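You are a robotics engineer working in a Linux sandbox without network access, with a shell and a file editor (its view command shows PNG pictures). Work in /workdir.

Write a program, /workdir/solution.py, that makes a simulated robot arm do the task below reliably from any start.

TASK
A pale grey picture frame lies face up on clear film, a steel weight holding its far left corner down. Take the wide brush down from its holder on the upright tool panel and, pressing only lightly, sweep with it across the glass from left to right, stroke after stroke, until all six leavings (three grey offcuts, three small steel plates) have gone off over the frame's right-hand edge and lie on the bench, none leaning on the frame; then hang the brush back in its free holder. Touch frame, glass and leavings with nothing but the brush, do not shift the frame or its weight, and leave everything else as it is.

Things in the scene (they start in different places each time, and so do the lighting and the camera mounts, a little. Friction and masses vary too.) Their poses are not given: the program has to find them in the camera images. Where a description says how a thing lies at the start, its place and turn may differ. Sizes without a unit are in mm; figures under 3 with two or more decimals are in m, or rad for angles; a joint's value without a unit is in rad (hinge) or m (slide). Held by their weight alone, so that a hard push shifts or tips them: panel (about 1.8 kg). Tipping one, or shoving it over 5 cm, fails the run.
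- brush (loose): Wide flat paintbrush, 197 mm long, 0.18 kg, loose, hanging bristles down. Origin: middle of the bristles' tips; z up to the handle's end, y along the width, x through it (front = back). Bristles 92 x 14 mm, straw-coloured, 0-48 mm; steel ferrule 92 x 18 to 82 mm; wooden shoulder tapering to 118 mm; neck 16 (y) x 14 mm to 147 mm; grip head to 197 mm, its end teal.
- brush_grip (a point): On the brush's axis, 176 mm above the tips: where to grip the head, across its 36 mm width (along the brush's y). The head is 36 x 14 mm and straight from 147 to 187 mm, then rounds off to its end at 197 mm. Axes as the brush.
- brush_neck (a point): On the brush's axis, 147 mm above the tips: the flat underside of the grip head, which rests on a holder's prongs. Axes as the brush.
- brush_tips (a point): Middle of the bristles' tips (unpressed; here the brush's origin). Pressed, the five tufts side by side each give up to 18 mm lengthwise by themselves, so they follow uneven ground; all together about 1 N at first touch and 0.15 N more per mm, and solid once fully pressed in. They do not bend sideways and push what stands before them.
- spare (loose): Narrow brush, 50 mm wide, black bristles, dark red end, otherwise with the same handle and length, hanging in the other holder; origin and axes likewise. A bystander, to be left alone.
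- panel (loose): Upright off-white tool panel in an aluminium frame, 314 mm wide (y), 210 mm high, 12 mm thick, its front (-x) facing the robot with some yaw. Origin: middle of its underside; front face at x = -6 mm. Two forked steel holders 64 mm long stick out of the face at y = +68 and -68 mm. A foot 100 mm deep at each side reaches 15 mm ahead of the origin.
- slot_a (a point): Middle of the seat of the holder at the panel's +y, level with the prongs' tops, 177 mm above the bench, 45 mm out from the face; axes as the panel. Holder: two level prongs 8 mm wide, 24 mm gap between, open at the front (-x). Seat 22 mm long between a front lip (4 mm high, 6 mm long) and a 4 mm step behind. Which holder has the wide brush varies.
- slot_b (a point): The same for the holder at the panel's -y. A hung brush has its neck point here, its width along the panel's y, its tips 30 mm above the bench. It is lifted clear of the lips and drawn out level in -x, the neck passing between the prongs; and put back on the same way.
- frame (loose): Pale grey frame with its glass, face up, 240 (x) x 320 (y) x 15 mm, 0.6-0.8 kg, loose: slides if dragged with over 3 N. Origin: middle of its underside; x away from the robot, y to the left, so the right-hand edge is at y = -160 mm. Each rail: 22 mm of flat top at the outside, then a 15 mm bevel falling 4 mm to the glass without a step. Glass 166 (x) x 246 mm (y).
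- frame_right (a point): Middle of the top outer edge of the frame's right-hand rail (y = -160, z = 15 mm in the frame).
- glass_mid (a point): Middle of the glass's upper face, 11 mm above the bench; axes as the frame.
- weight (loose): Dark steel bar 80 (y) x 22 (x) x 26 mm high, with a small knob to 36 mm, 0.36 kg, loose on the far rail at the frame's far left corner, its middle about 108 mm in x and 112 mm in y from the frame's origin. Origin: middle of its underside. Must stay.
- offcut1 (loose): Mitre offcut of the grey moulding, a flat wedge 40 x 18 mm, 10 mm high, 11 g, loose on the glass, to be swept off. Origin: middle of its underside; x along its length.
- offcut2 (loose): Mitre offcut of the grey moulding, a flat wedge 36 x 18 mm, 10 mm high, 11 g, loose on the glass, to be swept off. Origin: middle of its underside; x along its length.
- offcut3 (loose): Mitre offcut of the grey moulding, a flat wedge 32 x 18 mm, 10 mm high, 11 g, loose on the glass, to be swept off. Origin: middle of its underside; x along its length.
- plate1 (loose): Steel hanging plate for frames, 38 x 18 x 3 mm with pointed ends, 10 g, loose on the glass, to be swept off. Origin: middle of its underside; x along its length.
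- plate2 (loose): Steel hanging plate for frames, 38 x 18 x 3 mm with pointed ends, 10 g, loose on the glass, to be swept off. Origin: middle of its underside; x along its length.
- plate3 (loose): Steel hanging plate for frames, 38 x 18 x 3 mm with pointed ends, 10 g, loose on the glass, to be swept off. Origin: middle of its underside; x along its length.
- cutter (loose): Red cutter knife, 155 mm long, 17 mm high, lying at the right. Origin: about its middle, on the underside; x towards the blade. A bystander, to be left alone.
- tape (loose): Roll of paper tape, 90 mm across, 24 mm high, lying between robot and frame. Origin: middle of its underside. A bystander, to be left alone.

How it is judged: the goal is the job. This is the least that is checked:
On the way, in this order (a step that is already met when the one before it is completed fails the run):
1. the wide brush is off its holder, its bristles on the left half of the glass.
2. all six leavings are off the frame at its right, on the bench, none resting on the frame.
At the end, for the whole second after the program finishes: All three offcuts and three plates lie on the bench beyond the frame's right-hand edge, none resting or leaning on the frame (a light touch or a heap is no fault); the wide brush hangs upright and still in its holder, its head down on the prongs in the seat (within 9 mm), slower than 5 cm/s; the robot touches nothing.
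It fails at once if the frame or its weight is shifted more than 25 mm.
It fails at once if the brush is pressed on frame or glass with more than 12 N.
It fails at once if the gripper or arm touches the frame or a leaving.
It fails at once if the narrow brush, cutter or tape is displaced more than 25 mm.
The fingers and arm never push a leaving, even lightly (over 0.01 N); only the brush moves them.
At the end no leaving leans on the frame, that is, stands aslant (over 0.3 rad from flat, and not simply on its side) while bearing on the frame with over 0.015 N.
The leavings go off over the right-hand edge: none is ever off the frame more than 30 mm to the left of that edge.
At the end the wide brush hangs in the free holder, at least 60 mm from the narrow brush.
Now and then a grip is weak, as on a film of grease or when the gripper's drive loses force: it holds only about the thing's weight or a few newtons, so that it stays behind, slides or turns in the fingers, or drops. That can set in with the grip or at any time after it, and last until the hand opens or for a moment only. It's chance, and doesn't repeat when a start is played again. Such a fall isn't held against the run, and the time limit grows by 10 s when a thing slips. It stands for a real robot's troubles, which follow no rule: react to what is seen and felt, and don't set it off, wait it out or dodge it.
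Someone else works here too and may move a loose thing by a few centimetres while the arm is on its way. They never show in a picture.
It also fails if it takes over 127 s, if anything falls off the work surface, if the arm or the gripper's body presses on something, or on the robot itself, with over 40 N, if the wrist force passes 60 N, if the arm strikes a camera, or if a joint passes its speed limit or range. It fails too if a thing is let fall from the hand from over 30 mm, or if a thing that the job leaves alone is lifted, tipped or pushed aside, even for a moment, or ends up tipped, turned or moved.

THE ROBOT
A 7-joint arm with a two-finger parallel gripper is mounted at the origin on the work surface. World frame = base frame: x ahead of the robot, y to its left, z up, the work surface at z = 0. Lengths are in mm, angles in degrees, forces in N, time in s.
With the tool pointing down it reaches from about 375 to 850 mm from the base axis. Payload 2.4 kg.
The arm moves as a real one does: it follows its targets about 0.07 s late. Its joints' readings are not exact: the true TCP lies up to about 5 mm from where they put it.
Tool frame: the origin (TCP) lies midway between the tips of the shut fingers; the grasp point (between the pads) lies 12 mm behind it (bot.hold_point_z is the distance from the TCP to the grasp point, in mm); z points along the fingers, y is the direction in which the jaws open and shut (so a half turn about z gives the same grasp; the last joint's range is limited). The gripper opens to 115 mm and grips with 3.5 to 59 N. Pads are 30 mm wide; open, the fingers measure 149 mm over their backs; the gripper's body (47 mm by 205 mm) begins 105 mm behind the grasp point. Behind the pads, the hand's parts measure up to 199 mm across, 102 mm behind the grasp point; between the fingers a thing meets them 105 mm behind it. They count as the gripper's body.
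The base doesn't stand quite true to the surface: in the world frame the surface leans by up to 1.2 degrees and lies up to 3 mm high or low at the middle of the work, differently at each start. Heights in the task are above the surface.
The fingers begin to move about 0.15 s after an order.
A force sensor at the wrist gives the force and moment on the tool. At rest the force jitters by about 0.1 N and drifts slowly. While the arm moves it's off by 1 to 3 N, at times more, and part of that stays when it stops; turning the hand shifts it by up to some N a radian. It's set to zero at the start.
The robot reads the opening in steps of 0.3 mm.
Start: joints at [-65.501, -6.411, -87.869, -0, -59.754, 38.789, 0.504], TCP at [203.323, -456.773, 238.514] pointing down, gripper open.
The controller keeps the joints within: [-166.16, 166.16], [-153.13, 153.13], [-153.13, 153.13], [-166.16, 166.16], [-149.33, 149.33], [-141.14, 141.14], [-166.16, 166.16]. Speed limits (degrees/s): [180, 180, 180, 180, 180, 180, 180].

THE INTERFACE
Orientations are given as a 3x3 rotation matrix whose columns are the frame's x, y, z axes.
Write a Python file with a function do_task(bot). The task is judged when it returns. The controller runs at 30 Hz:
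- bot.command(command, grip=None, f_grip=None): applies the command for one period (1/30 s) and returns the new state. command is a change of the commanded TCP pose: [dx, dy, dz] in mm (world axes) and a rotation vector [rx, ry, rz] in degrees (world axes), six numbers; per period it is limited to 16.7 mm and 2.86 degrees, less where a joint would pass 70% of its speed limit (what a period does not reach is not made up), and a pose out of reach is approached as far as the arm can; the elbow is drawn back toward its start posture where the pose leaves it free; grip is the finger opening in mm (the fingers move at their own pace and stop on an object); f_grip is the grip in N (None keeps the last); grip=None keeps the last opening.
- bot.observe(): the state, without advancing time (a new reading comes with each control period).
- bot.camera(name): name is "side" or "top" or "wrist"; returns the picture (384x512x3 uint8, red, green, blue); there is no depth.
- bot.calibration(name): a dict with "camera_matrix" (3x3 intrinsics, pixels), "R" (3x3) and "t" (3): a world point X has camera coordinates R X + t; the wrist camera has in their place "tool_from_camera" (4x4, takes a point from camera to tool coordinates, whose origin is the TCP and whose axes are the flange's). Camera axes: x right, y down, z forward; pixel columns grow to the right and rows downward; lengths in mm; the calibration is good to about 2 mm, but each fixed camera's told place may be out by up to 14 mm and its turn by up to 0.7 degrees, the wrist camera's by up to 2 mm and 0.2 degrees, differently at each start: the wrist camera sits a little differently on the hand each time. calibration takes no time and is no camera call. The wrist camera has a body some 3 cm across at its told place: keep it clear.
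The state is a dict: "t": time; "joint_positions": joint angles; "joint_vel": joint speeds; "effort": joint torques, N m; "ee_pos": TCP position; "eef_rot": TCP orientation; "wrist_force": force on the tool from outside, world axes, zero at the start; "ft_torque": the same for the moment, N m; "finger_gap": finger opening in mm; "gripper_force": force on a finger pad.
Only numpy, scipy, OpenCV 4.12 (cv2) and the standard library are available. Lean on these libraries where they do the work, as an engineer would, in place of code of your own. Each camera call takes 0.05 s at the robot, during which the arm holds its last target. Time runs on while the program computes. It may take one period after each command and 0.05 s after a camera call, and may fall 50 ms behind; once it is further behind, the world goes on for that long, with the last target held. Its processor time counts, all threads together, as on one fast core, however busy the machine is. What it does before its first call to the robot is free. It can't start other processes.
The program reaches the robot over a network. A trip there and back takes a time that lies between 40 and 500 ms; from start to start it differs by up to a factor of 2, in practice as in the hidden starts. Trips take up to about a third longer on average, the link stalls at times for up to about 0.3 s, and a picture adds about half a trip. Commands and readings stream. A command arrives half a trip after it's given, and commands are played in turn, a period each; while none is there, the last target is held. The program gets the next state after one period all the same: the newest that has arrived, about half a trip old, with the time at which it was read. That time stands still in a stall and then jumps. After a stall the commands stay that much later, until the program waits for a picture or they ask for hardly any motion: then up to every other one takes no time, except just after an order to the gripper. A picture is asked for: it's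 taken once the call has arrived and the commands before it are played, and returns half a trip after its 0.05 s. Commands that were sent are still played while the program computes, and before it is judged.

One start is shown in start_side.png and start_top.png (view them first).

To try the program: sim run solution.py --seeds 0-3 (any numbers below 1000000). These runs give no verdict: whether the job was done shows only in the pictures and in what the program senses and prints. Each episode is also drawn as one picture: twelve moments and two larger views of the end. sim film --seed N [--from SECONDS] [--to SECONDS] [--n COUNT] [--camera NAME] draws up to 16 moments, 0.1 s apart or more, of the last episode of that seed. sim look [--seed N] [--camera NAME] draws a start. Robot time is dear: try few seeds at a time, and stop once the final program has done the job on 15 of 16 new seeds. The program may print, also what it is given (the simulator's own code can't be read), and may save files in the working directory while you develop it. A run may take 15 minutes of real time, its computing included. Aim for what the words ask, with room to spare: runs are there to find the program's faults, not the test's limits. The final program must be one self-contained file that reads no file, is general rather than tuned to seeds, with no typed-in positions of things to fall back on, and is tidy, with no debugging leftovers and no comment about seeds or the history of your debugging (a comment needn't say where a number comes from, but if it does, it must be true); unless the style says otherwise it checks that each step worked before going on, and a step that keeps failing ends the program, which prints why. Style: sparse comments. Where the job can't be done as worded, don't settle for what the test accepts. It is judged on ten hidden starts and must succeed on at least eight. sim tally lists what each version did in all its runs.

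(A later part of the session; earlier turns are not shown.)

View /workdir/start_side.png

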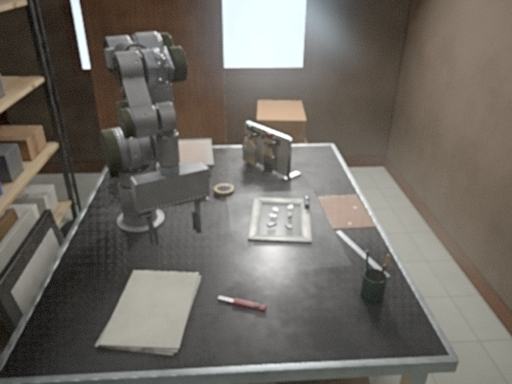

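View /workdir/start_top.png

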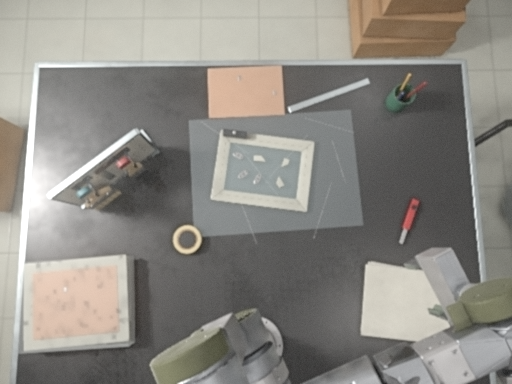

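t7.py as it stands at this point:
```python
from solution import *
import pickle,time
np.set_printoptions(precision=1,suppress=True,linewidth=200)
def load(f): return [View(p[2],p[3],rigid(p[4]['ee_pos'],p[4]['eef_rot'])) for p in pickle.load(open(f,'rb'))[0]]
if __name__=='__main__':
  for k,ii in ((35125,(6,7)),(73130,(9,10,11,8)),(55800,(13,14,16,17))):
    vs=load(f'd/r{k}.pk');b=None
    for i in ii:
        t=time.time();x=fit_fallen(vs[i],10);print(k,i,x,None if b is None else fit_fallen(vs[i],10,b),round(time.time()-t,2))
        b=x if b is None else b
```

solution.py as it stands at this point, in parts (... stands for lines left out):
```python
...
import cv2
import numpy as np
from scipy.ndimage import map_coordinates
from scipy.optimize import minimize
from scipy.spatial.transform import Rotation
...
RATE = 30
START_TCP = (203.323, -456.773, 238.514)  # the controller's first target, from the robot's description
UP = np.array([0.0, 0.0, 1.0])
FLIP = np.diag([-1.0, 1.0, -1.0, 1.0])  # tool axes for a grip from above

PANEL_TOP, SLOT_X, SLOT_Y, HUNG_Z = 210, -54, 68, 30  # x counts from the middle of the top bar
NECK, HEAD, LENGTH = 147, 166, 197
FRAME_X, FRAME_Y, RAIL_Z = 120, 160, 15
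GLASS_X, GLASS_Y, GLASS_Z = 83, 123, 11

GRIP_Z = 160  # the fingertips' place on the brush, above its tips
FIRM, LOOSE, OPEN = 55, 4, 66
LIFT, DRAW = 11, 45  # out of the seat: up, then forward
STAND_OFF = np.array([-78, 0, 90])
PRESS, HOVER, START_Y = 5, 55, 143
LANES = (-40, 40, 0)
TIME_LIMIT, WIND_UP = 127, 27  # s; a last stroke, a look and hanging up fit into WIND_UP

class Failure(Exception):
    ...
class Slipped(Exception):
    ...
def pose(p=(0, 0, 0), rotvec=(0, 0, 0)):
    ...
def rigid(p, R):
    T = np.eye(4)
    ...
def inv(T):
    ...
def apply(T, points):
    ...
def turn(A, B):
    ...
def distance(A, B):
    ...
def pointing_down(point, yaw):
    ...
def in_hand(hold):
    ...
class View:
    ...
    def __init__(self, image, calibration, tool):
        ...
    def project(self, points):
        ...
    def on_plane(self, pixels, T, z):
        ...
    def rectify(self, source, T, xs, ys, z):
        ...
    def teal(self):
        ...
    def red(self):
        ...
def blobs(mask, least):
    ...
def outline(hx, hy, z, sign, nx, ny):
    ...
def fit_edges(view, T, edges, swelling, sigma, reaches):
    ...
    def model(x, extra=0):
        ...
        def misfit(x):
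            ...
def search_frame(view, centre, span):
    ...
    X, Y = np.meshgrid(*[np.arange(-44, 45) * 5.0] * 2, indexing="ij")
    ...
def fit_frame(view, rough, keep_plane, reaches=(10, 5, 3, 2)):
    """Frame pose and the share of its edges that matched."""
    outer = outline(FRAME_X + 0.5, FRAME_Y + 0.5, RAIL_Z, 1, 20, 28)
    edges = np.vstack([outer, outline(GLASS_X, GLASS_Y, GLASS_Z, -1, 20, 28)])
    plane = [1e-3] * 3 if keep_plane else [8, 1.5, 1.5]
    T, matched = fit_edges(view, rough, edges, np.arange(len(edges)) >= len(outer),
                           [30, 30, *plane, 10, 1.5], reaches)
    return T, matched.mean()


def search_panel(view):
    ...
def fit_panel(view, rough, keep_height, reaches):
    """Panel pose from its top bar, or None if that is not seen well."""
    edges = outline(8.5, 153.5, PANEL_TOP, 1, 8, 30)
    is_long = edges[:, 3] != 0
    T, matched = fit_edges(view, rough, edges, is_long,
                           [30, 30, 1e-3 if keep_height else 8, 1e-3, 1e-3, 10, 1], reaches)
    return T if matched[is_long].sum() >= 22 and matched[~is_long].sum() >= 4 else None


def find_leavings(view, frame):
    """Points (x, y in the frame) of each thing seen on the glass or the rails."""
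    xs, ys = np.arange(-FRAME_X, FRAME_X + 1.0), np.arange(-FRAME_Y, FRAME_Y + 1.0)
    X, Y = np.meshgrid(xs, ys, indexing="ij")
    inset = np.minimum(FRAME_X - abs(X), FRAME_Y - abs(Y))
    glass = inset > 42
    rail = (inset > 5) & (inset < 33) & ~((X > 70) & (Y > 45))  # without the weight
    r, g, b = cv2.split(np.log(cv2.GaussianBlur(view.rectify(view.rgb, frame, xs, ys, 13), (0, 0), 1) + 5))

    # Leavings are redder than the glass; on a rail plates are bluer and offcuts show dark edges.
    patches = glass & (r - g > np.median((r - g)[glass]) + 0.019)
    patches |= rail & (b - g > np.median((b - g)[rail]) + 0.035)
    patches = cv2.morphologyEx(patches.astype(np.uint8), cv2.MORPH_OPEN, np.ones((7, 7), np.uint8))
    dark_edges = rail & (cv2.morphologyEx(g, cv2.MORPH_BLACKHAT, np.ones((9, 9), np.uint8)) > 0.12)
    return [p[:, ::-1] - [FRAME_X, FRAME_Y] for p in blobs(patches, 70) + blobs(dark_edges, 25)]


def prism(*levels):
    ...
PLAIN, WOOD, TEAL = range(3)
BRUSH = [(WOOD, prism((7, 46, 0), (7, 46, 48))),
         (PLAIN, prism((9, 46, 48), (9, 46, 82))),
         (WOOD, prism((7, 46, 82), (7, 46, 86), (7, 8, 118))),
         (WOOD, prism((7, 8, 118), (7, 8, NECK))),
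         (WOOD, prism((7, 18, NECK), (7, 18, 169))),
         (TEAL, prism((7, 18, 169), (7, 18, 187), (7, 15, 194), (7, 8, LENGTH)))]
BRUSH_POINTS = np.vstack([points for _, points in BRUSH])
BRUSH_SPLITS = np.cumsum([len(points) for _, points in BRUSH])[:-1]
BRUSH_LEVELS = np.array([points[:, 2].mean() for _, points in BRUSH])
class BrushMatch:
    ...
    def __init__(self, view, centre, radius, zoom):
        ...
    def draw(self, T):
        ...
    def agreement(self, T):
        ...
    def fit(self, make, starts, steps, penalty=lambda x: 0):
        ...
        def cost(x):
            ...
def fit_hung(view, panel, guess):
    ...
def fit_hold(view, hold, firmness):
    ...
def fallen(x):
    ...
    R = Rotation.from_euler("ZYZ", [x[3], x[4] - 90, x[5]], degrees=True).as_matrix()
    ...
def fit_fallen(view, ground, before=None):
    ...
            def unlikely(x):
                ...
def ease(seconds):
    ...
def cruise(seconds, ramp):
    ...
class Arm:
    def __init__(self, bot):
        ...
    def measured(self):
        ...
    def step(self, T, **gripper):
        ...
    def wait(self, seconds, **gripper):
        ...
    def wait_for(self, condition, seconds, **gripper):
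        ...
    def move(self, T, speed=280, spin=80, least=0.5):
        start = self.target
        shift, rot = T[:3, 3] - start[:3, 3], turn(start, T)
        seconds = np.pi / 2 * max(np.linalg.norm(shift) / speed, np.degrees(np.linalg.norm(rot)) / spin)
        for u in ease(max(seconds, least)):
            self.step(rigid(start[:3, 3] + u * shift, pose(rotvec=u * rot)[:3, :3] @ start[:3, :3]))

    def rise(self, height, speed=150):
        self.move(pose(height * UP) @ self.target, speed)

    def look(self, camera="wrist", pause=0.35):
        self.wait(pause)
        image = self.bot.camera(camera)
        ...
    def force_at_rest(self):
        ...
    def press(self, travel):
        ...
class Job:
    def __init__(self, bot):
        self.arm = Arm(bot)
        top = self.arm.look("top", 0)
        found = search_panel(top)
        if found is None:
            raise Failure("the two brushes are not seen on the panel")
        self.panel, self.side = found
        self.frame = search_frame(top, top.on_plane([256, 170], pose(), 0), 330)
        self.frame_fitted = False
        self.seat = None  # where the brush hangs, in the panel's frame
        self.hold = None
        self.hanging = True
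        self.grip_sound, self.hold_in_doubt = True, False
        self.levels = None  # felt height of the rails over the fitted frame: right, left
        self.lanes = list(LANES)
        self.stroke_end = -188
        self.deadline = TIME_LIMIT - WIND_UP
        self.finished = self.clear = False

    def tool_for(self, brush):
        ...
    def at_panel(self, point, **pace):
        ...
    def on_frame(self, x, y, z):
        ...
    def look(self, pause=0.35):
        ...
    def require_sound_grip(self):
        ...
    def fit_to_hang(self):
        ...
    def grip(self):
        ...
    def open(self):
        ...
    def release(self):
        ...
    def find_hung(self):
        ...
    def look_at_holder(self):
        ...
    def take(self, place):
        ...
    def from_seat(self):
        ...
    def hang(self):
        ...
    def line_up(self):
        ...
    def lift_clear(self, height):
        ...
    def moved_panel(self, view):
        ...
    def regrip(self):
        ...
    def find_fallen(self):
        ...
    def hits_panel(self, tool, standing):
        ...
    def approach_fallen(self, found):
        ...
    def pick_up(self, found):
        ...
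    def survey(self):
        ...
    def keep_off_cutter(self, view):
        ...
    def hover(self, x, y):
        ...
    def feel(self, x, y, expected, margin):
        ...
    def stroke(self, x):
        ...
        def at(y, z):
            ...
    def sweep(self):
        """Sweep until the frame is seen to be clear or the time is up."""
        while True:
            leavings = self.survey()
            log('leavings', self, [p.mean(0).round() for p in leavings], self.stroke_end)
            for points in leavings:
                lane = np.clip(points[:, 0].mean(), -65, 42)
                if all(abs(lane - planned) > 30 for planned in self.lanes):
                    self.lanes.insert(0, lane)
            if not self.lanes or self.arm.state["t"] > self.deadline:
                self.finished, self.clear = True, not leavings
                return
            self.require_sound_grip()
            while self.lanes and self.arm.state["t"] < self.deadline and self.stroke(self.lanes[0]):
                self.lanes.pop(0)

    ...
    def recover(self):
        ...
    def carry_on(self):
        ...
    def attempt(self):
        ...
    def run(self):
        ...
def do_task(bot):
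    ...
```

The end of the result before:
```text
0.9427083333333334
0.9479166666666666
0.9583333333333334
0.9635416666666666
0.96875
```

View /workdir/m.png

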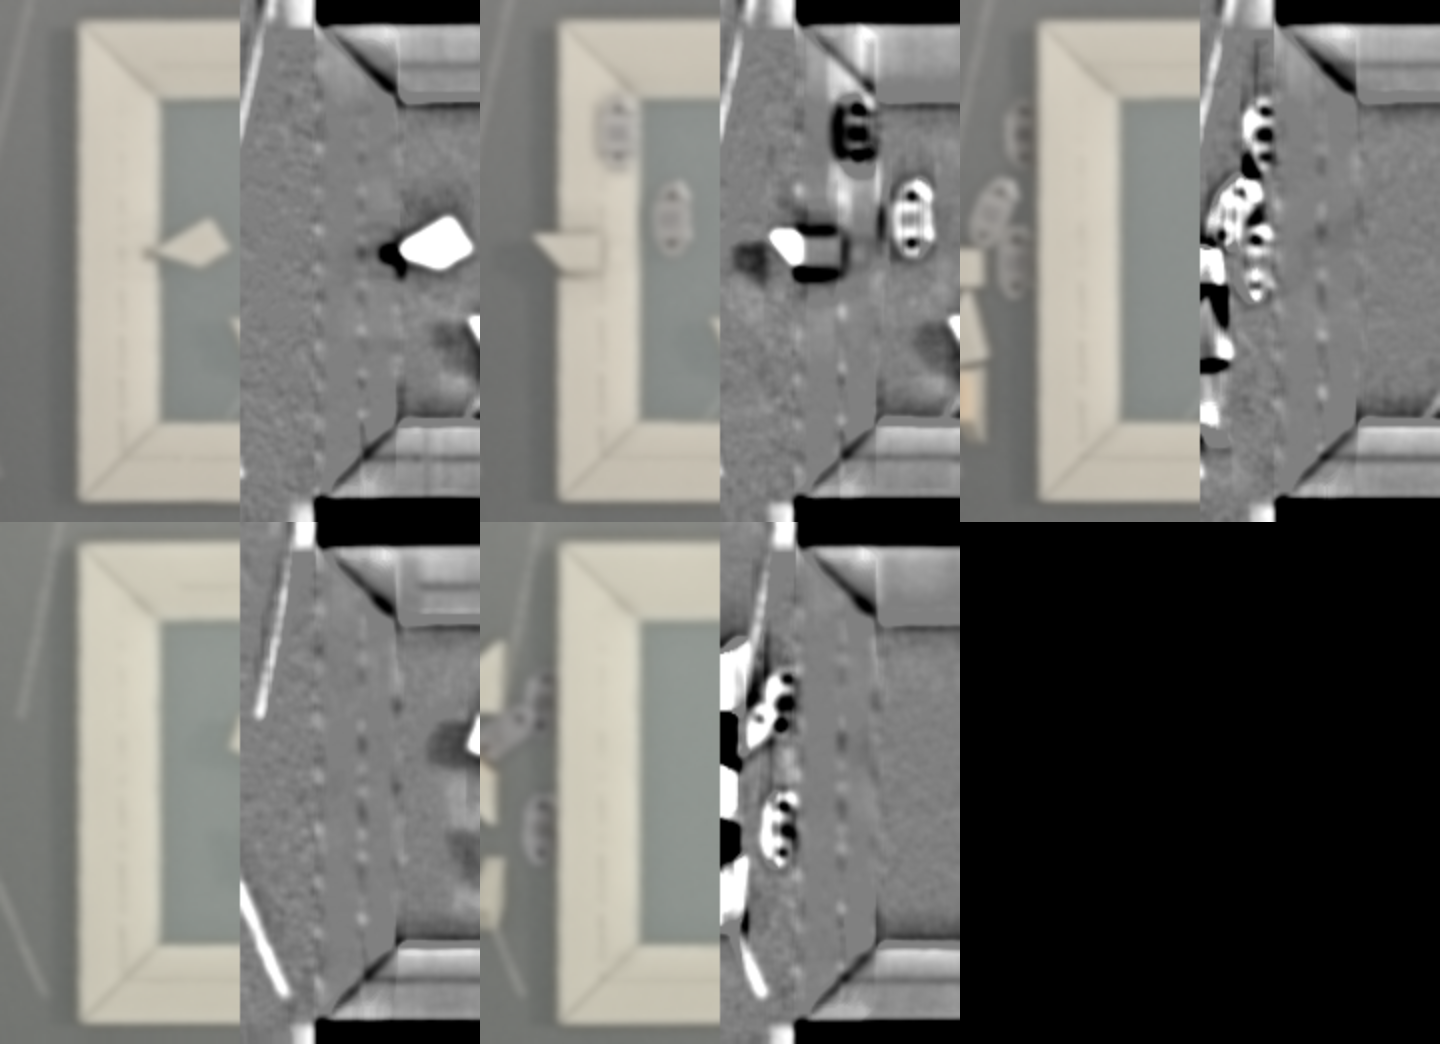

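```bash
cd /workdir; cat ed.py - > p4.py <<'E'
rep('''    return [p[:, ::-1] - [FRAME_X, FRAME_Y] for p in blobs(patches, 70) + blobs(dark_edges, 25)]''',
'''    right_rail = rail & (FRAME_X - abs(X) > FRAME_Y + Y + 7)  # between its mitre joints
    dark_edges |= right_rail & (cv2.morphologyEx(g, cv2.MORPH_BLACKHAT, np.ones((15, 1), np.uint8)) > 0.04)
    return [p[:, ::-1] - [FRAME_X, FRAME_Y] for p in blobs(patches, 70) + blobs(dark_edges, 20)]''')
rep('''                self.lanes.pop(0)
''','''                self.last_lane = self.lanes.pop(0)
''')
rep('''            for points in leavings:
''','''            if not self.grip_sound and self.last_lane is not None and not self.lanes:
                self.lanes.append(self.last_lane)
            for points in leavings:
''')
rep('''        self.lanes = list(LANES)
''','''        self.lanes, self.last_lane = list(LANES), None
''')
open('solution.py','w').write(s)
E
python3 p4.py; cat > t9.py <<'E'
from t7 import *
import glob
for f in sorted(glob.glob('d/r*.pk')):
    for i,v in enumerate(load(f)):
        if 355<v.tool[2,3]<380:
            T,sh=fit_frame(v,search_frame(v,v.tool[:3,3]+[110,30,0],280),False)
            print(f,i,round(sh,2),[p.mean(0).round().astype(int).tolist() for p in find_leavings(v,T)])
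E
python3 t9.py; sed -n '/^# -* the job/,$p' solution.py
```

```text
d/r19740.pk 6 0.94 [[23, 17], [-24, 61], [42, 83], [34, -64], [-18, -88], [-31, -10]]
d/r19740.pk 11 0.95 []
d/r22254.pk 13 0.85 [[35, -57], [-37, 84], [31, 66], [-30, 14], [-29, -74], [44, 4]]
d/r22254.pk 18 0.85 []
d/r34638.pk 6 0.78 [[23, 61], [-29, -1], [32, -1], [29, -57], [-35, 94], [-40, -74]]
d/r34638.pk 11 0.9 []
d/r35125.pk 7 0.94 [[42, -64], [27, 13], [-33, -32], [-40, 73], [-8, -101], [21, 74], [-4, -130]]
d/r35125.pk 13 0.95 [[42, -64], [27, 13], [-21, -104], [21, 75], [-64, -133], [7, -148], [-15, -149], [-64, -132], [-76, -132], [-53, -132]]
d/r35125.pk 17 0.96 []
d/r35372.pk 6 0.94 [[-50, 5], [-37, 78], [-30, -82], [36, -81], [16, 76], [9, -14]]
d/r35372.pk 11 0.96 []
d/r54995.pk 6 0.88 [[-46, 83], [-19, -87], [26, 73], [24, -10], [46, -77], [-4, 24]]
d/r54995.pk 11 0.96 []
d/r55800.pk 6 0.96 [[-20, -67], [-39, 12], [37, -62], [-39, 76], [31, 81], [30, 19]]
d/r55800.pk 10 0.9 [[-20, -67], [-39, 12], [37, -62], [-39, 76], [30, 81], [30, 19]]
d/r55800.pk 13 0.97 [[-20, -67], [-39, 12], [-39, 76], [37, -62], [30, 81], [30, 19]]
d/r55800.pk 18 0.97 []
d/r73130.pk 6 0.96 [[41, -52], [-44, -81], [-38, 53], [27, 5], [24, 73], [-32, -8]]
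d/r73130.pk 12 0.96 [[40, -52], [-44, -81], [-38, 54], [24, 73], [27, 5], [-32, -8]]
d/r73130.pk 17 0.95 []
# ---------------------------------------------------------------- the job

class Job:
    def __init__(self, bot):
        self.arm = Arm(bot)
        top = self.arm.look("top", 0)
        found = search_panel(top)
        if found is None:
            raise Failure("the two brushes are not seen on the panel")
        self.panel, self.side = found
        self.frame = search_frame(top, top.on_plane([256, 170], pose(), 0), 330)
        self.frame_fitted = False
        self.seat = None  # where the brush hangs, in the panel's frame
        self.hold = None
        self.hanging = True
        self.grip_sound, self.hold_in_doubt = True, False
        self.levels = None  # felt height of the rails over the fitted frame: right, left
        self.lanes, self.last_lane = list(LANES), None
        self.stroke_end = -188
        self.deadline = TIME_LIMIT - WIND_UP
        self.finished = self.clear = False

    def tool_for(self, brush):
        return brush @ inv(in_hand(self.hold))

    def at_panel(self, point, **pace):
        self.arm.move(self.tool_for(self.panel @ pose(point)), **pace)

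    def on_frame(self, x, y, z):
        return self.tool_for(self.frame @ pose([x, y, z], UP * np.pi / 2))

    def look(self, pause=0.35):
        """A wrist picture, from which the hold on the brush is updated."""
        view = self.arm.look(pause=pause)
        hold = fit_hold(view, self.hold, (40, 40, 0, 0))
        log('hold', self, hold, self.arm.state['gripper_force'])
        if hold is None:
            self.grip_sound = False
        elif abs(hold[2] - self.hold[2]) > 3.5 or abs(hold[3] - self.hold[3]) > 4:
            self.hold, self.grip_sound = hold, False
        else:
            self.hold[3] = hold[3]
        return view

    def require_sound_grip(self):
        if not self.grip_sound:
            raise Slipped("the brush has moved in the fingers")
        if self.arm.state["gripper_force"] < 0.7 * FIRM:
            self.grip_sound = False
            raise Slipped("the grip has gone weak")

    def fit_to_hang(self):
        return not self.hold_in_doubt and abs(self.hold[2] - GRIP_Z) < 10 and abs(self.hold[3]) < 7

    def grip(self):
        """Close on the upright brush's head, again if the grip is weak; the picture of the hold."""
        arm = self.arm
        for _ in range(3):
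            arm.wait_for(lambda s: s["gripper_force"] > 0.7 * FIRM, 1.4, grip=0, f_grip=FIRM)
            view = arm.look(pause=0.1)
            if arm.state["gripper_force"] > 0.7 * FIRM or arm.state["finger_gap"] < 30:
                break
            print(f"{arm.state['t']:.0f} s: weak grip, closing again")
            self.open()
        else:
            raise Failure("the gripper will not grip firmly")
        hold = fit_hold(view, self.hold, (0, 0, 200, 20))
        log('gripped', self, hold, arm.state['finger_gap'], arm.state['gripper_force'])
        if hold is None or abs(arm.state["finger_gap"] - 36) > 3:
            self.release()
            raise Slipped("the grip missed the brush")
        self.hold, self.hanging, self.grip_sound, arm.carrying = hold, False, True, True
        return view

    def open(self):
        self.arm.carrying = False
        if not self.arm.wait_for(lambda s: s["finger_gap"] > 52, 2, grip=OPEN):
            raise Failure("the gripper does not open")

    def release(self):
        self.open()
        self.arm.rise(50)

    # The holder

    def find_hung(self):
        """Locate the panel and the hanging brush afresh; its place in the panel's frame, or None."""
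        rough = self.panel
        for _ in range(3):
            self.arm.move(rough @ pose([-135, 0, 315]) @ FLIP, speed=400)
            view = self.arm.look()
            found = search_panel(view)
            panel = found and fit_panel(view, found[0], False, (12, 6, 3, 2))
            if panel is None:
                found = found or search_panel(self.arm.look("top"))
                if found is None:
                    return None
                rough = found[0]
                continue
            self.panel = rough = panel
            self.side = found[1]
            log('panel', self, desc(panel))
            place = self.look_at_holder()
            if place is not None:
                self.seat = (place + [SLOT_X, self.side * SLOT_Y, HUNG_Z]) / 2
                return place
        return None

    def look_at_holder(self):
        slot = np.array([SLOT_X, self.side * SLOT_Y, HUNG_Z])
        self.arm.move(self.panel @ pose(slot + [0, 0, LENGTH + 18]) @ FLIP)
        place = fit_hung(self.arm.look(), self.panel, slot)
        log('hung', self, place)
        return place

    def take(self, place):
        """Grip the hanging brush and draw it out of its holder."""
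        self.hold = np.array([0, 0, GRIP_Z, 0.0])
        self.at_panel(place, speed=130)
        self.arm.wait(0.2)
        view = self.grip()
        gripped = apply(inv(self.panel) @ view.tool @ in_hand(self.hold), NECK * UP) - NECK * UP
        self.seat[2] = gripped[2]

        self.at_panel(gripped + [0, 0, LIFT], speed=40)
        self.look()
        self.require_sound_grip()
        self.at_panel(gripped + [-DRAW, 0, LIFT], speed=90)
        # The same view is had on the way back, so that its errors cancel.
        panel = fit_panel(self.look(), self.panel, True, (8, 4, 2))
        log('out', self, panel is not None and desc(inv(self.panel) @ panel), self.seat)
        if panel is not None:
            self.seat = apply(inv(panel) @ self.panel, self.seat)
            self.panel = panel
        self.require_sound_grip()
        self.at_panel(self.seat + STAND_OFF, speed=200)

    def from_seat(self):
        """Level distance of the hand from the seat."""
        return np.linalg.norm((apply(inv(self.panel), self.arm.target[:3, 3]) - self.seat)[:2])

    def hang(self):
        """Put the brush back in its holder and let go."""
        arm = self.arm
        if self.from_seat() > 20:
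            self.line_up()
            free = arm.state["wrist_force"]
            self.at_panel(self.seat + [-DRAW + 10, 0, LIFT], least=0.4)
            self.at_panel(self.seat + [-19, 0, LIFT], speed=50)
            push = (free - arm.force_at_rest()) @ self.panel[:3, 0]
            log('push', self, push)
            if push > 2.2:
                self.at_panel(self.seat + [-DRAW, 0, LIFT])
                self.grip_sound, self.hold_in_doubt = False, True
                raise Slipped("the neck does not enter the fork")
            self.at_panel(self.seat + [0, 0, LIFT], speed=60)
            self.look(0.2)
        self.at_panel(self.seat + [0, 0, 2.5], speed=25)
        arm.wait(0.3)
        self.release()
        self.hanging = True

    def line_up(self):
        """Bring the neck before the fork, the panel freshly located."""
        if self.from_seat() > 150:
            self.lift_clear(90)
        for attempt in range(3):
            if attempt or self.from_seat() > DRAW + 15:
                self.at_panel(self.seat + STAND_OFF + [-20 * attempt, 0, 40 * attempt])
                view = self.look()
                panel = fit_panel(view, self.panel, True, (8, 4, 2))
                panel = self.moved_panel(view) if panel is None else panel
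                log('back', self, panel is not None and desc(inv(self.panel) @ panel))
                if panel is None:
                    continue
                self.panel = panel
            self.at_panel(self.seat + [-DRAW, 0, LIFT], speed=180)
            panel = fit_panel(self.look(), self.panel, True, (8, 4, 2))
            log('in', self, panel is not None and desc(inv(self.panel) @ panel))
            if not self.fit_to_hang():
                self.grip_sound = False
                raise Slipped("the brush has moved too far in the fingers to be hung up")
            if panel is not None:
                self.panel = panel
                return
        raise Failure("the panel is not found again")

    def lift_clear(self, height):
        tips = (inv(self.frame) @ self.arm.target @ in_hand(self.hold))[2, 3]
        if tips < height - 5:
            self.arm.rise(height - tips)

    def moved_panel(self, view):
        """The panel found anew from where the narrow brush now hangs."""
        for end in blobs(view.red(), 150):
            shift = view.on_plane(end.mean(0), self.panel, HUNG_Z + LENGTH - 5)[:2] - [SLOT_X, -self.side * SLOT_Y]
            if np.linalg.norm(shift) < 90:
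                return fit_panel(view, self.panel @ pose([*shift, 0]), True, (25, 12, 6, 3, 2))
        return None

    # A slipped or dropped brush

    def regrip(self):
        """Stand the brush on its bristles on the left rail and take a fresh grip."""
        arm = self.arm
        x, y = -20, FRAME_Y - 11
        if self.from_seat() < DRAW + 15:
            self.at_panel(self.seat + STAND_OFF, speed=200)
        self.lift_clear(HOVER)
        over_frame = np.all(abs(apply(inv(self.frame), arm.target[:3, 3])[:2]) < [FRAME_X, FRAME_Y + 40])
        if not (self.frame_fitted and over_frame and self.hover(x, y)):
            self.survey()
            self.hover(x, y)
        level = -1 if self.levels is None else self.levels[1]
        self.feel(x, y, level, 16)
        self.open()
        self.hold = np.array([0, self.hold[1], GRIP_Z, 0])
        arm.move(self.on_frame(x, y, RAIL_Z + level - PRESS), speed=60, spin=40)
        arm.wait(0.2)
        self.grip()
        self.hold_in_doubt = False
        self.lift_clear(HOVER)

    def find_fallen(self):
        arm = self.arm
        spot = arm.target[:3, 3] * [1, 1, 0]
        azimuth = np.arctan2(spot[1], spot[0])
        arm.rise(max(0, 270 - arm.target[2, 3]), 250)
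        for reach in (-50, -170, 70):
            radius = np.clip(np.linalg.norm(spot) + reach, 390, 700)
            arm.move(pointing_down(spot * radius / np.linalg.norm(spot) + 390 * UP, azimuth), speed=400)
            found = fit_fallen(arm.look(), self.frame[2, 3] + 8)
            log('fallen', self, found)
            if found is not None:
                return found
        return None

    def hits_panel(self, tool, standing):
        """Whether the hand, lowered from this pose to the brush, would meet the panel or its holders."""
        if standing:
            body = [(x, y, 0) for x in (-12, 12) for y in (-45, 0, 45)]
        else:
            body = [(x, y, 0) for x in (-25, 25) for y in range(-105, 106, 15)] + [(-95, -20, 0), (-95, 20, 0)]
        x, y, _ = apply(inv(self.panel) @ tool, body).T
        return np.any((x < 20) & np.where(abs(y) < 110, x > -82, (abs(y) < 170) & (x > -20)))

    def approach_fallen(self, found):
        """Bring the open fingers around the fallen brush's head; returns the refined estimate."""
        arm = self.arm
        standing = found[4] > 60
        twist = (found[3] - np.degrees(np.arctan2(found[1], found[0])) + 180) % 360 - 180
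        half_turn = np.pi * (abs(twist) > (90 if standing else 130))
        above = pointing_down(found[:3] + (75 if standing else 140) * UP, np.radians(found[3]) + half_turn)
        if self.hits_panel(above, standing):
            raise Failure("the brush has fallen too near the panel to be picked up")
        if half_turn and not standing:
            above = above @ pose([125, 0, 0])
        arm.wait(0.1, grip=115)
        arm.move(above, speed=400, spin=85)
        found = fit_fallen(arm.look(), self.frame[2, 3] + 8, found)
        log('close', self, found)
        if found is None:
            raise Slipped("the fallen brush is not seen from near by")

        tool = pointing_down(found[:3] - 4.5 * UP, np.radians(found[3]) + half_turn)
        fingers = apply(inv(self.frame) @ tool, [(x, y, 0) for x in (-17, 0, 17) for y in (-35, -18, 18, 35)])
        inset = np.min([FRAME_X, FRAME_Y] - abs(fingers[:, :2]), axis=1)
        lowest = np.interp(inset, [-4, -3, 25, 40], [2, RAIL_Z + 2, RAIL_Z + 2, GLASS_Z + 4])
        tool[2, 3] += max(0, np.max(lowest - fingers[:, 2]))
        log('tool', self, tool[2, 3] - found[2])
        if tool[2, 3] > found[2] + 4:
            raise Failure("the brush cannot be picked up without touching the frame")
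        arm.wait(0.1, grip=OPEN if standing else 50)
        arm.move(pose(45 * UP) @ tool, speed=200, least=0.8)
        arm.move(tool, speed=60)
        arm.wait(0.3)
        return found

    def pick_up(self, found):
        """Grip the fallen brush lightly by its head and raise it about its tips, so that it swings upright."""
        arm = self.arm
        found = self.approach_fallen(found)
        arm.wait_for(lambda s: s["gripper_force"] > 0.7 * LOOSE, 1.5, grip=0, f_grip=LOOSE)
        if abs(arm.state["finger_gap"] - 36) > 4:
            raise Slipped("the grip missed the fallen brush")
        arm.carrying = True
        start, slope = arm.target, np.radians(found[4])
        heading = pose(rotvec=np.radians(found[3]) * UP)[:3, 0]
        if slope < 1.3:
            for angle in slope + (1.4 - slope) * ease(2.2):
                shift = (np.cos(slope) - np.cos(angle)) * heading + (np.sin(angle) - np.sin(slope)) * UP
                arm.step(pose(HEAD * shift) @ start)
            arm.rise(30, 60)
            arm.wait(0.4)
        arm.wait(0.3, f_grip=FIRM)
        arm.rise(40)
        self.hold = fit_hold(arm.look(), np.array([0, self.hold[1], HEAD, 0]), (5, 40, 0, 0))
        log('picked', self, self.hold)
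        if self.hold is None:
            raise Failure("the brush does not hang properly in the fingers")
        self.grip_sound, self.hold_in_doubt = False, True
        here = arm.target[:3, 3]
        arm.move(pointing_down(here + 30 * UP, np.arctan2(here[1], here[0])))

    # The frame

    def survey(self):
        """Locate the frame from above and return the leavings on it."""
        for _ in range(3):
            self.arm.move(self.frame @ pose([-112, -30, 370]) @ FLIP)
            view = self.look()
            frame, share = fit_frame(view, self.frame, self.frame_fitted)
            if share < 0.65:
                frame, share = fit_frame(view, search_frame(view, self.frame[:3, 3], 280), False)
                self.levels = None
            in_view = abs(apply(inv(self.frame), frame[:3, 3])[0]) < 25
            log('frame', self, desc(frame), share)
            self.frame, self.frame_fitted = frame, share >= 0.65
            if self.frame_fitted and in_view:
                self.keep_off_cutter(view)
                return find_leavings(view, frame)
        raise Failure("the frame is not found")

    def keep_off_cutter(self, view):
        for blob in blobs(view.red(), 300):
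            x, y, _ = view.on_plane(blob, self.frame, 10).T
            if np.any((abs(x) < 130) & (y < -FRAME_Y) & (y > -FRAME_Y - 125)):
                self.stroke_end = -176

    def hover(self, x, y):
        """Go above a point of the frame; tells whether the frame is still where it was."""
        self.arm.move(self.on_frame(x, y, HOVER), speed=330)
        frame, share = fit_frame(self.look(0.25), self.frame, True, (5, 3, 2))
        log('hover', self, desc(inv(self.frame) @ frame), share)
        return share > 0.15 and distance(frame, self.frame) < 9

    def feel(self, x, y, expected, margin):
        """Press the bristles on the rail at (x, y); its height over the fitted frame's."""
        self.arm.move(self.on_frame(x, y, RAIL_Z + expected + margin), least=0.8)
        height = self.arm.press(2 * margin)
        if height is None:
            self.grip_sound = False
            self.lift_clear(HOVER)
            raise Slipped("the bristles did not meet the frame")
        log('feel', self, height - self.on_frame(x, y, RAIL_Z)[2, 3])
        return height - self.on_frame(x, y, RAIL_Z)[2, 3]

    def stroke(self, x):
        """One stroke from the left rail to the bench; False if the frame has been moved."""
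        arm = self.arm
        if self.levels is None:
            if not self.hover(0, -START_Y):
                return False
            self.require_sound_grip()
            right = self.feel(0, -START_Y, -1, 11)
            arm.move(self.on_frame(0, -START_Y, HOVER))
        if not self.hover(x, START_Y):
            return False
        self.require_sound_grip()
        if self.levels is None:
            self.levels = np.array([right, self.feel(x, START_Y, right, 11)])
        else:
            self.levels += self.feel(x, START_Y, self.levels[1], 8) - self.levels[1]

        def at(y, z):
            return self.on_frame(x, y, z + np.interp(y, [-START_Y, START_Y], self.levels))

        beside = -FRAME_Y - 12
        for u in cruise(3.2, 0.5):
            y = START_Y + u * (beside - START_Y)
            arm.step(at(y, np.interp(y, [-131, -116, 118, 138], [RAIL_Z - 2, GLASS_Z, GLASS_Z, RAIL_Z]) - PRESS))
            if arm.state["gripper_force"] < 0.5 * FIRM:
                arm.move(at(y, HOVER), least=1)
                self.grip_sound = False
                raise Slipped("the grip has gone weak in a stroke")
        # Down beside the frame and outward, so that nothing stays propped against it.
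        arm.move(at(beside - 1, -1))
        arm.move(at(self.stroke_end, -1))
        arm.move(at(self.stroke_end, HOVER), least=0.7)
        return True

    def sweep(self):
        """Sweep until the frame is seen to be clear or the time is up."""
        while True:
            leavings = self.survey()
            log('leavings', self, [p.mean(0).round() for p in leavings], self.stroke_end)
            if not self.grip_sound and self.last_lane is not None and not self.lanes:
                self.lanes.append(self.last_lane)
            for points in leavings:
                lane = np.clip(points[:, 0].mean(), -65, 42)
                if all(abs(lane - planned) > 30 for planned in self.lanes):
                    self.lanes.insert(0, lane)
            if not self.lanes or self.arm.state["t"] > self.deadline:
                self.finished, self.clear = True, not leavings
                return
            self.require_sound_grip()
            while self.lanes and self.arm.state["t"] < self.deadline and self.stroke(self.lanes[0]):
                self.last_lane = self.lanes.pop(0)

    # The whole

    def recover(self):
        """Get hold of a dropped brush, unless it has dropped back into the holder."""
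        self.release()
        if self.from_seat() < 35 and self.look_at_holder() is not None:
            self.hanging = True
            return
        found = self.find_fallen()
        if found is None:
            raise Failure("the dropped brush is not found")
        self.pick_up(found)

    def carry_on(self):
        """With the brush in hand: renew a bad grip, sweep, and hang the brush up."""
        near_holder = self.from_seat() < DRAW + 15
        hang_as_is = self.from_seat() < 20 or ((near_holder or self.finished) and self.fit_to_hang())
        if not self.grip_sound and not hang_as_is:
            self.regrip()
        if self.grip_sound and not self.finished:
            self.sweep()
        self.hang()

    def attempt(self):
        """Go on from wherever the brush is; True once it hangs in its holder for good."""
        if not self.hanging and not self.arm.carrying:
            self.recover()
        if self.arm.carrying:
            self.carry_on()
        place = None if self.seat is None else self.look_at_holder()
        if self.finished and place is not None and np.all(abs(place - self.seat)[:2] < 5):
            return True
        if place is None:
            place = self.find_hung()
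        if place is None:
            if self.seat is None:
                raise Failure("the wide brush is not found in its holder")
            self.hanging = False
            raise Slipped("the brush has not stayed in its holder")
        self.take(place)
        return False

    def run(self):
        self.arm.wait(1 / RATE, grip=OPEN)
        for _ in range(10):
            try:
                if self.attempt():
                    break
            except Slipped as slip:
                print(f"{self.arm.state['t']:.0f} s: {slip}")
                self.deadline = TIME_LIMIT + 10 - WIND_UP
        else:
            raise Failure("the brush keeps slipping or will not sit in its holder")
        if not self.clear:
            raise Failure("the time is up with leavings still on the frame")


def do_task(bot):
    try:
        Job(bot).run()
        print("done: the frame is clear and the brush hangs in its holder")
    except Failure as failure:
        print("stopped:", failure)
```

```bash
cd /workdir; cat ed.py - > p5.py <<'E'
rep('''    """Frame pose and the share of its edges that matched."""''','''    """Frame pose and the shares of its long and of its short edges that matched."""''')
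rep('''    return T, matched.mean()
''','''    is_long = edges[:, 3] != 0
    return T, np.array([matched[is_long].mean(), matched[~is_long].mean()])
''')
rep("if share < 0.65:","if share.min() < 0.5:")
rep("frame, share >= 0.65","frame, share.min() >= 0.5")
rep("        return share > 0.15 and distance(frame, self.frame) < 9",
"""        seen = share[0] > 0.12 and (y < 0 or share[1] > 0.1)  # on the right the brush hides the short edges
        return seen and distance(frame, self.frame) < 9""")
rep('''    def rise(self, height''','''    def swing(self, T, speed=420):
        """Move on an arc about the base, which keeps the hand clear of the robot."""
        start = self.target
        a, b = (np.array([np.hypot(*p[:2]), np.arctan2(p[1], p[0]), p[2]]) for p in (start[:3, 3], T[:3, 3]))
        rot = turn(start, T)
        length = np.linalg.norm((b - a) * [1, (a[0] + b[0]) / 2, 1])
        for u in ease(max(0.7, np.pi / 2 * max(length / speed, np.degrees(np.linalg.norm(rot)) / 80))):
            radius, azimuth, z = a + u * (b - a)
            self.step(rigid([radius * np.cos(azimuth), radius * np.sin(azimuth), z],
                            pose(rotvec=u * rot)[:3, :3] @ start[:3, :3]))

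    def rise(self, height''')
rep("self.arm.move(rough @ pose([-135, 0, 315]) @ FLIP, speed=400)","self.arm.swing(rough @ pose([-135, 0, 315]) @ FLIP)")
rep('''                self.finished, self.clear = True, not leavings
                return''','''                if leavings:
                    raise Failure("the time is up with leavings still on the frame")
                return''')
rep('''        self.finished = self.clear = False''','''        self.finished, self.failure = False, None''')
rep('''            self.sweep()
        self.hang()''','''            try:
                self.sweep()
            except Failure as failure:
                self.failure = failure  # reported once the brush is back
            self.finished = True
        self.hang()''')
rep('''        if not self.clear:
            raise Failure("the time is up with leavings still on the frame")''','''        if self.failure:
            raise self.failure''')
open('solution.py','w').write(s)
E
python3 p5.py; sed -i 's/j.clear and/j.finished and/' rec.py; cat > t10.py <<'E'
from t7 import *
import glob,solution,types
rng=np.random.default_rng(0)
orig=solution.fit_edges;last=[]
def fe(*a):
    r=orig(*a);L=a[2][:,3]!=0;last[:]=[int(r[1][L].sum()),int(r[1][~L].sum())];return r
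solution.fit_edges=fe
def rnd():
    a=rng.uniform(0,6.3);r=rng.uniform(15,45);return pose([r*np.cos(a),r*np.sin(a),0],UP*rng.uniform(-.1,.1))
for k in (35125,19740,55800,73130,22254,34638,35372,54995):
    vs=load(f'd/r{k}.pk');r,side=search_panel(vs[1]);P=fit_panel(vs[1],r,False,(12,6,3,2));out=[tuple(last)];mv=[]
    for v in vs[2:]:
        t=apply(inv(P),v.tool[:3,3])
        if v.K[0,0]<350 and -140<t[0]<-90 and abs(abs(t[1])-68)<5 and 190<t[2]<300:
            fit_panel(v,P,True,(8,4,2));out.append(tuple(last))
            if t[2]>260:
                for _ in range(12):
                    Q=P@rnd();p=fit_panel(v,Q,True,(8,4,2))
                    if p is None:p=Job.moved_panel(types.SimpleNamespace(panel=Q,side=side),v)
                    mv.append(None if p is None else round(distance(p,P)))
    print(k,out,mv)
    F=None;o=[];miss=0;n=0
    for v in vs:
        if 355<v.tool[2,3]<380 and F is None:F,sh=fit_frame(v,search_frame(v,v.tool[:3,3]+[110,30,0],280),False);o.append(sh)
        elif F is not None:
            t=apply(inv(F),v.tool[:3,3])
            if abs(t[1]-145)<8 and abs(t[2]-215)<8 and abs(t[0])<60:
                o.append(fit_frame(v,F,True,(5,3,2))[1])
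                for _ in range(10):
                    Q=F@rnd();f,s=fit_frame(v,Q,True,(5,3,2));n+=1;miss+=s[0]>.12 and s[1]>.1 and distance(f,Q)<9
    print('   ',np.round(o,2).tolist(),'missed moves',miss,n)
E
python3 t10.py
```

```text
35125 [(56, 16), (44, 8), (54, 8), (44, 8)] [5, 1, 1, 5, 1, 1, 5, 1, 1, 1, 5, 1]
    [[0.93, 0.96], [0.33, 0.31], [0.5, 0.2], [0.38, 0.39], [0.47, 0.31], [0.35, 0.2]] missed moves 14 50
19740 [(57, 16), (40, 8), (49, 8)] [2, 2, 2, 2, 2, 2, 2, 2, 2, 2, 2, 2]
    [[0.9, 1.0], [0.31, 0.24], [0.5, 0.29], [0.35, 0.25]] missed moves 2 30
55800 [(57, 16), (46, 8), (54, 8), (45, 8)] [2, 2, 2, None, 2, 2, 2, 2, 2, 2, 2, 2]
    [[0.94, 1.0], [0.32, 0.34], [0.48, 0.32], [0.34, 0.25]] missed moves 4 30
73130 [(56, 16), (41, 8), (49, 8), (39, 8)] [1, 1, 1, 1, 1, 1, 1, 1, 1, 1, 1, 1]
    [[0.93, 1.0], [0.34, 0.39], [0.6, 0.39], [0.3, 0.32], [0.45, 0.31], [0.37, 0.25]] missed moves 8 50
22254 [(56, 16), (39, 8), (41, 8), (39, 8), (39, 8)] []
    [[0.75, 1.0], [0.29, 0.31], [0.44, 0.32], [0.36, 0.2]] missed moves 6 30
34638 [(54, 16), (41, 8), (39, 8)] []
    [[0.71, 0.86], [0.28, 0.31], [0.48, 0.21], [0.28, 0.21]] missed moves 7 30
35372 [(55, 16), (44, 8), (45, 8)] []
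    [[0.89, 1.0], [0.29, 0.31], [0.49, 0.49], [0.35, 0.29]] missed moves 2 30
54995 [(58, 16), (40, 8), (40, 8)] []
    [[0.79, 1.0], [0.29, 0.31], [0.54, 0.32], [0.35, 0.25]] missed moves 8 30
```

```bash
cd /workdir; for v in "(5,3,2) .22 .14" "(14,7,3,2) .22 .14" "(22,10,5,2) .22 .14"; do set -- $v; sed "s/(5,3,2)/$1/g; s/s\[0\]>.12 and s\[1\]>.1 /s[0]>$2 and s[1]>$3 /; s/range(12)/range(0)/" t10.py > t11.py; echo $v; python3 t11.py | grep missed; done
```

```text
(5,3,2) .22 .14
    [[0.93, 0.96], [0.33, 0.31], [0.5, 0.2], [0.38, 0.39], [0.47, 0.31], [0.35, 0.2]] missed moves 3 50
    [[0.9, 1.0], [0.31, 0.24], [0.5, 0.29], [0.35, 0.25]] missed moves 1 30
    [[0.94, 1.0], [0.32, 0.34], [0.48, 0.32], [0.34, 0.25]] missed moves 2 30
    [[0.93, 1.0], [0.34, 0.39], [0.6, 0.39], [0.3, 0.32], [0.45, 0.31], [0.37, 0.25]] missed moves 0 50
    [[0.75, 1.0], [0.29, 0.31], [0.44, 0.32], [0.36, 0.2]] missed moves 1 30
    [[0.71, 0.86], [0.28, 0.31], [0.48, 0.21], [0.28, 0.21]] missed moves 0 30
    [[0.89, 1.0], [0.29, 0.31], [0.49, 0.49], [0.35, 0.29]] missed moves 1 30
    [[0.79, 1.0], [0.29, 0.31], [0.54, 0.32], [0.35, 0.25]] missed moves 2 30
(14,7,3,2) .22 .14
    [[0.93, 0.96], [0.33, 0.31], [0.5, 0.2], [0.38, 0.38], [0.47, 0.31], [0.35, 0.2]] missed moves 2 50
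    [[0.9, 1.0], [0.31, 0.24], [0.5, 0.29], [0.35, 0.25]] missed moves 1 30
    [[0.94, 1.0], [0.32, 0.34], [0.48, 0.32], [0.34, 0.25]] missed moves 3 30
    [[0.93, 1.0], [0.34, 0.39], [0.6, 0.39], [0.3, 0.32], [0.45, 0.31], [0.37, 0.25]] missed moves 0 50
    [[0.75, 1.0], [0.29, 0.31], [0.43, 0.32], [0.36, 0.2]] missed moves 2 30
    [[0.71, 0.86], [0.28, 0.31], [0.48, 0.21], [0.29, 0.21]] missed moves 1 30
    [[0.89, 1.0], [0.29, 0.31], [0.49, 0.49], [0.35, 0.26]] missed moves 2 30
    [[0.79, 1.0], [0.29, 0.31], [0.54, 0.32], [0.35, 0.25]] missed moves 1 30
(22,10,5,2) .22 .14
    [[0.93, 0.96], [0.33, 0.31], [0.5, 0.2], [0.39, 0.36], [0.47, 0.31], [0.36, 0.2]] missed moves 2 50
    [[0.9, 1.0], [0.31, 0.24], [0.51, 0.29], [0.35, 0.25]] missed moves 1 30
    [[0.94, 1.0], [0.31, 0.34], [0.48, 0.32], [0.34, 0.25]] missed moves 3 30
    [[0.93, 1.0], [0.34, 0.39], [0.6, 0.39], [0.3, 0.32], [0.44, 0.31], [0.36, 0.25]] missed moves 0 50
    [[0.75, 1.0], [0.29, 0.3], [0.44, 0.32], [0.22, 0.48]] missed moves 2 30
    [[0.71, 0.86], [0.28, 0.31], [0.48, 0.21], [0.27, 0.21]] missed moves 1 30
    [[0.89, 1.0], [0.29, 0.31], [0.49, 0.49], [0.35, 0.28]] missed moves 2 30
    [[0.79, 1.0], [0.29, 0.31], [0.54, 0.32], [0.37, 0.25]] missed moves 2 30
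```

```bash
cd /workdir; cat ed.py - > p6.py <<'E'
between('''        self.arm.move(self.on_frame(x, y, HOVER), speed=330)''','''    def feel(''','''        self.arm.move(self.on_frame(x, y, HOVER), speed=330 if self.grip_sound else 170)
        frame, share = fit_frame(self.look(0.25), self.frame, True, (5, 3, 2))
        log('hover', self, desc(inv(self.frame) @ frame), share)
        seen = share[0] > 0.2 and (y < 0 or share[1] > 0.12)  # on the right the brush hides the short edges
        if (seen and distance(frame, self.frame) < 9) or self.false_alarms > 1:
            return True
        self.frame_in_doubt = True
        return False

''')
rep('''            in_view = abs''','''            self.false_alarms += self.frame_in_doubt and distance(frame, self.frame) < 5
            self.frame_in_doubt = False
            in_view = abs''')
rep('''        self.frame_fitted = False
''','''        self.frame_fitted = self.frame_in_doubt = False
        self.false_alarms = 0  # times the frame seemed moved from close by but was not
''')
rep("self.frame @ pose([-112, -30, 370]) @ FLIP)","self.frame @ pose([-112, -30, 370]) @ FLIP, speed=280 if self.grip_sound else 200)")
rep("top.on_plane([256, 170], pose(), 0)","top.on_plane(top.K[:2, 2], pose(), 0)")
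rep("        self.hold = None\n","        self.hold = None  # see in_hand()\n")
rep("FIRM, LOOSE, OPEN = 55, 4, 66","FIRM, LOOSE = 55, 4  # N\nOPEN = 66")
i=s.index('    def lift_clear');j=s.index('    def moved_panel');blk=s[i:j];s=s[:i]+s[j:]
rep('    def look(self, pause=0.35):',blk+'    def look(self, pause=0.35):')
open('solution_log.py','w').write(s)
s=''.join(l for l in s.splitlines(True) if not l.strip().startswith('log('))
open('solution.py','w').write(s)
E
python3 p6.py; grep -n "log(\|desc" solution.py; python3 -m pyflakes solution.py 2>/dev/null; awk 'length>118' solution.py; wc -l solution.py; sim run solution.py --seeds 100-103
```

```text
14:START_TCP = (203.323, -456.773, 238.514)  # the controller's first target, from the robot's description
232:    r, g, b = cv2.split(np.log(cv2.GaussianBlur(view.rectify(view.rgb, frame, xs, ys, 13), (0, 0), 1) + 5))
919 solution.py
seed 100: ran (13.79 s)
  peaks (forces smoothed over 0.04 s; joint_speed as a share of its limit): {'wrist_N': 9.16, 'joint_speed': 0.3}
  printed:
    stopped: the wide brush is not found in its holder
seed 101: ran (68.33 s, 1.6 s of it while the program computed)
  peaks (forces smoothed over 0.04 s; joint_speed as a share of its limit): {'wrist_N': 6.33, 'joint_speed': 0.5}
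  printed:
    done: the frame is clear and the brush hangs in its holder
seed 102: ran (70.18 s, 1.61 s of it while the program computed)
  peaks (forces smoothed over 0.04 s; joint_speed as a share of its limit): {'wrist_N': 6.28, 'joint_speed': 0.52}
  printed:
    done: the frame is clear and the brush hangs in its holder
seed 103: ran (70.66 s, 1.7 s of it while the program computed)
  peaks (forces smoothed over 0.04 s; joint_speed as a share of its limit): {'wrist_N': 4.31, 'joint_speed': 0.48}
  printed:
    done: the frame is clear and the brush hangs in its holder
seed 100 drawn, picture: /workdir/pics/film_26_100.png
seed 101 drawn, picture: /workdir/pics/film_26_101.png
seed 102 drawn, picture: /workdir/pics/film_26_102.png
seed 103 drawn, picture: /workdir/pics/film_26_103.png
4 run
```

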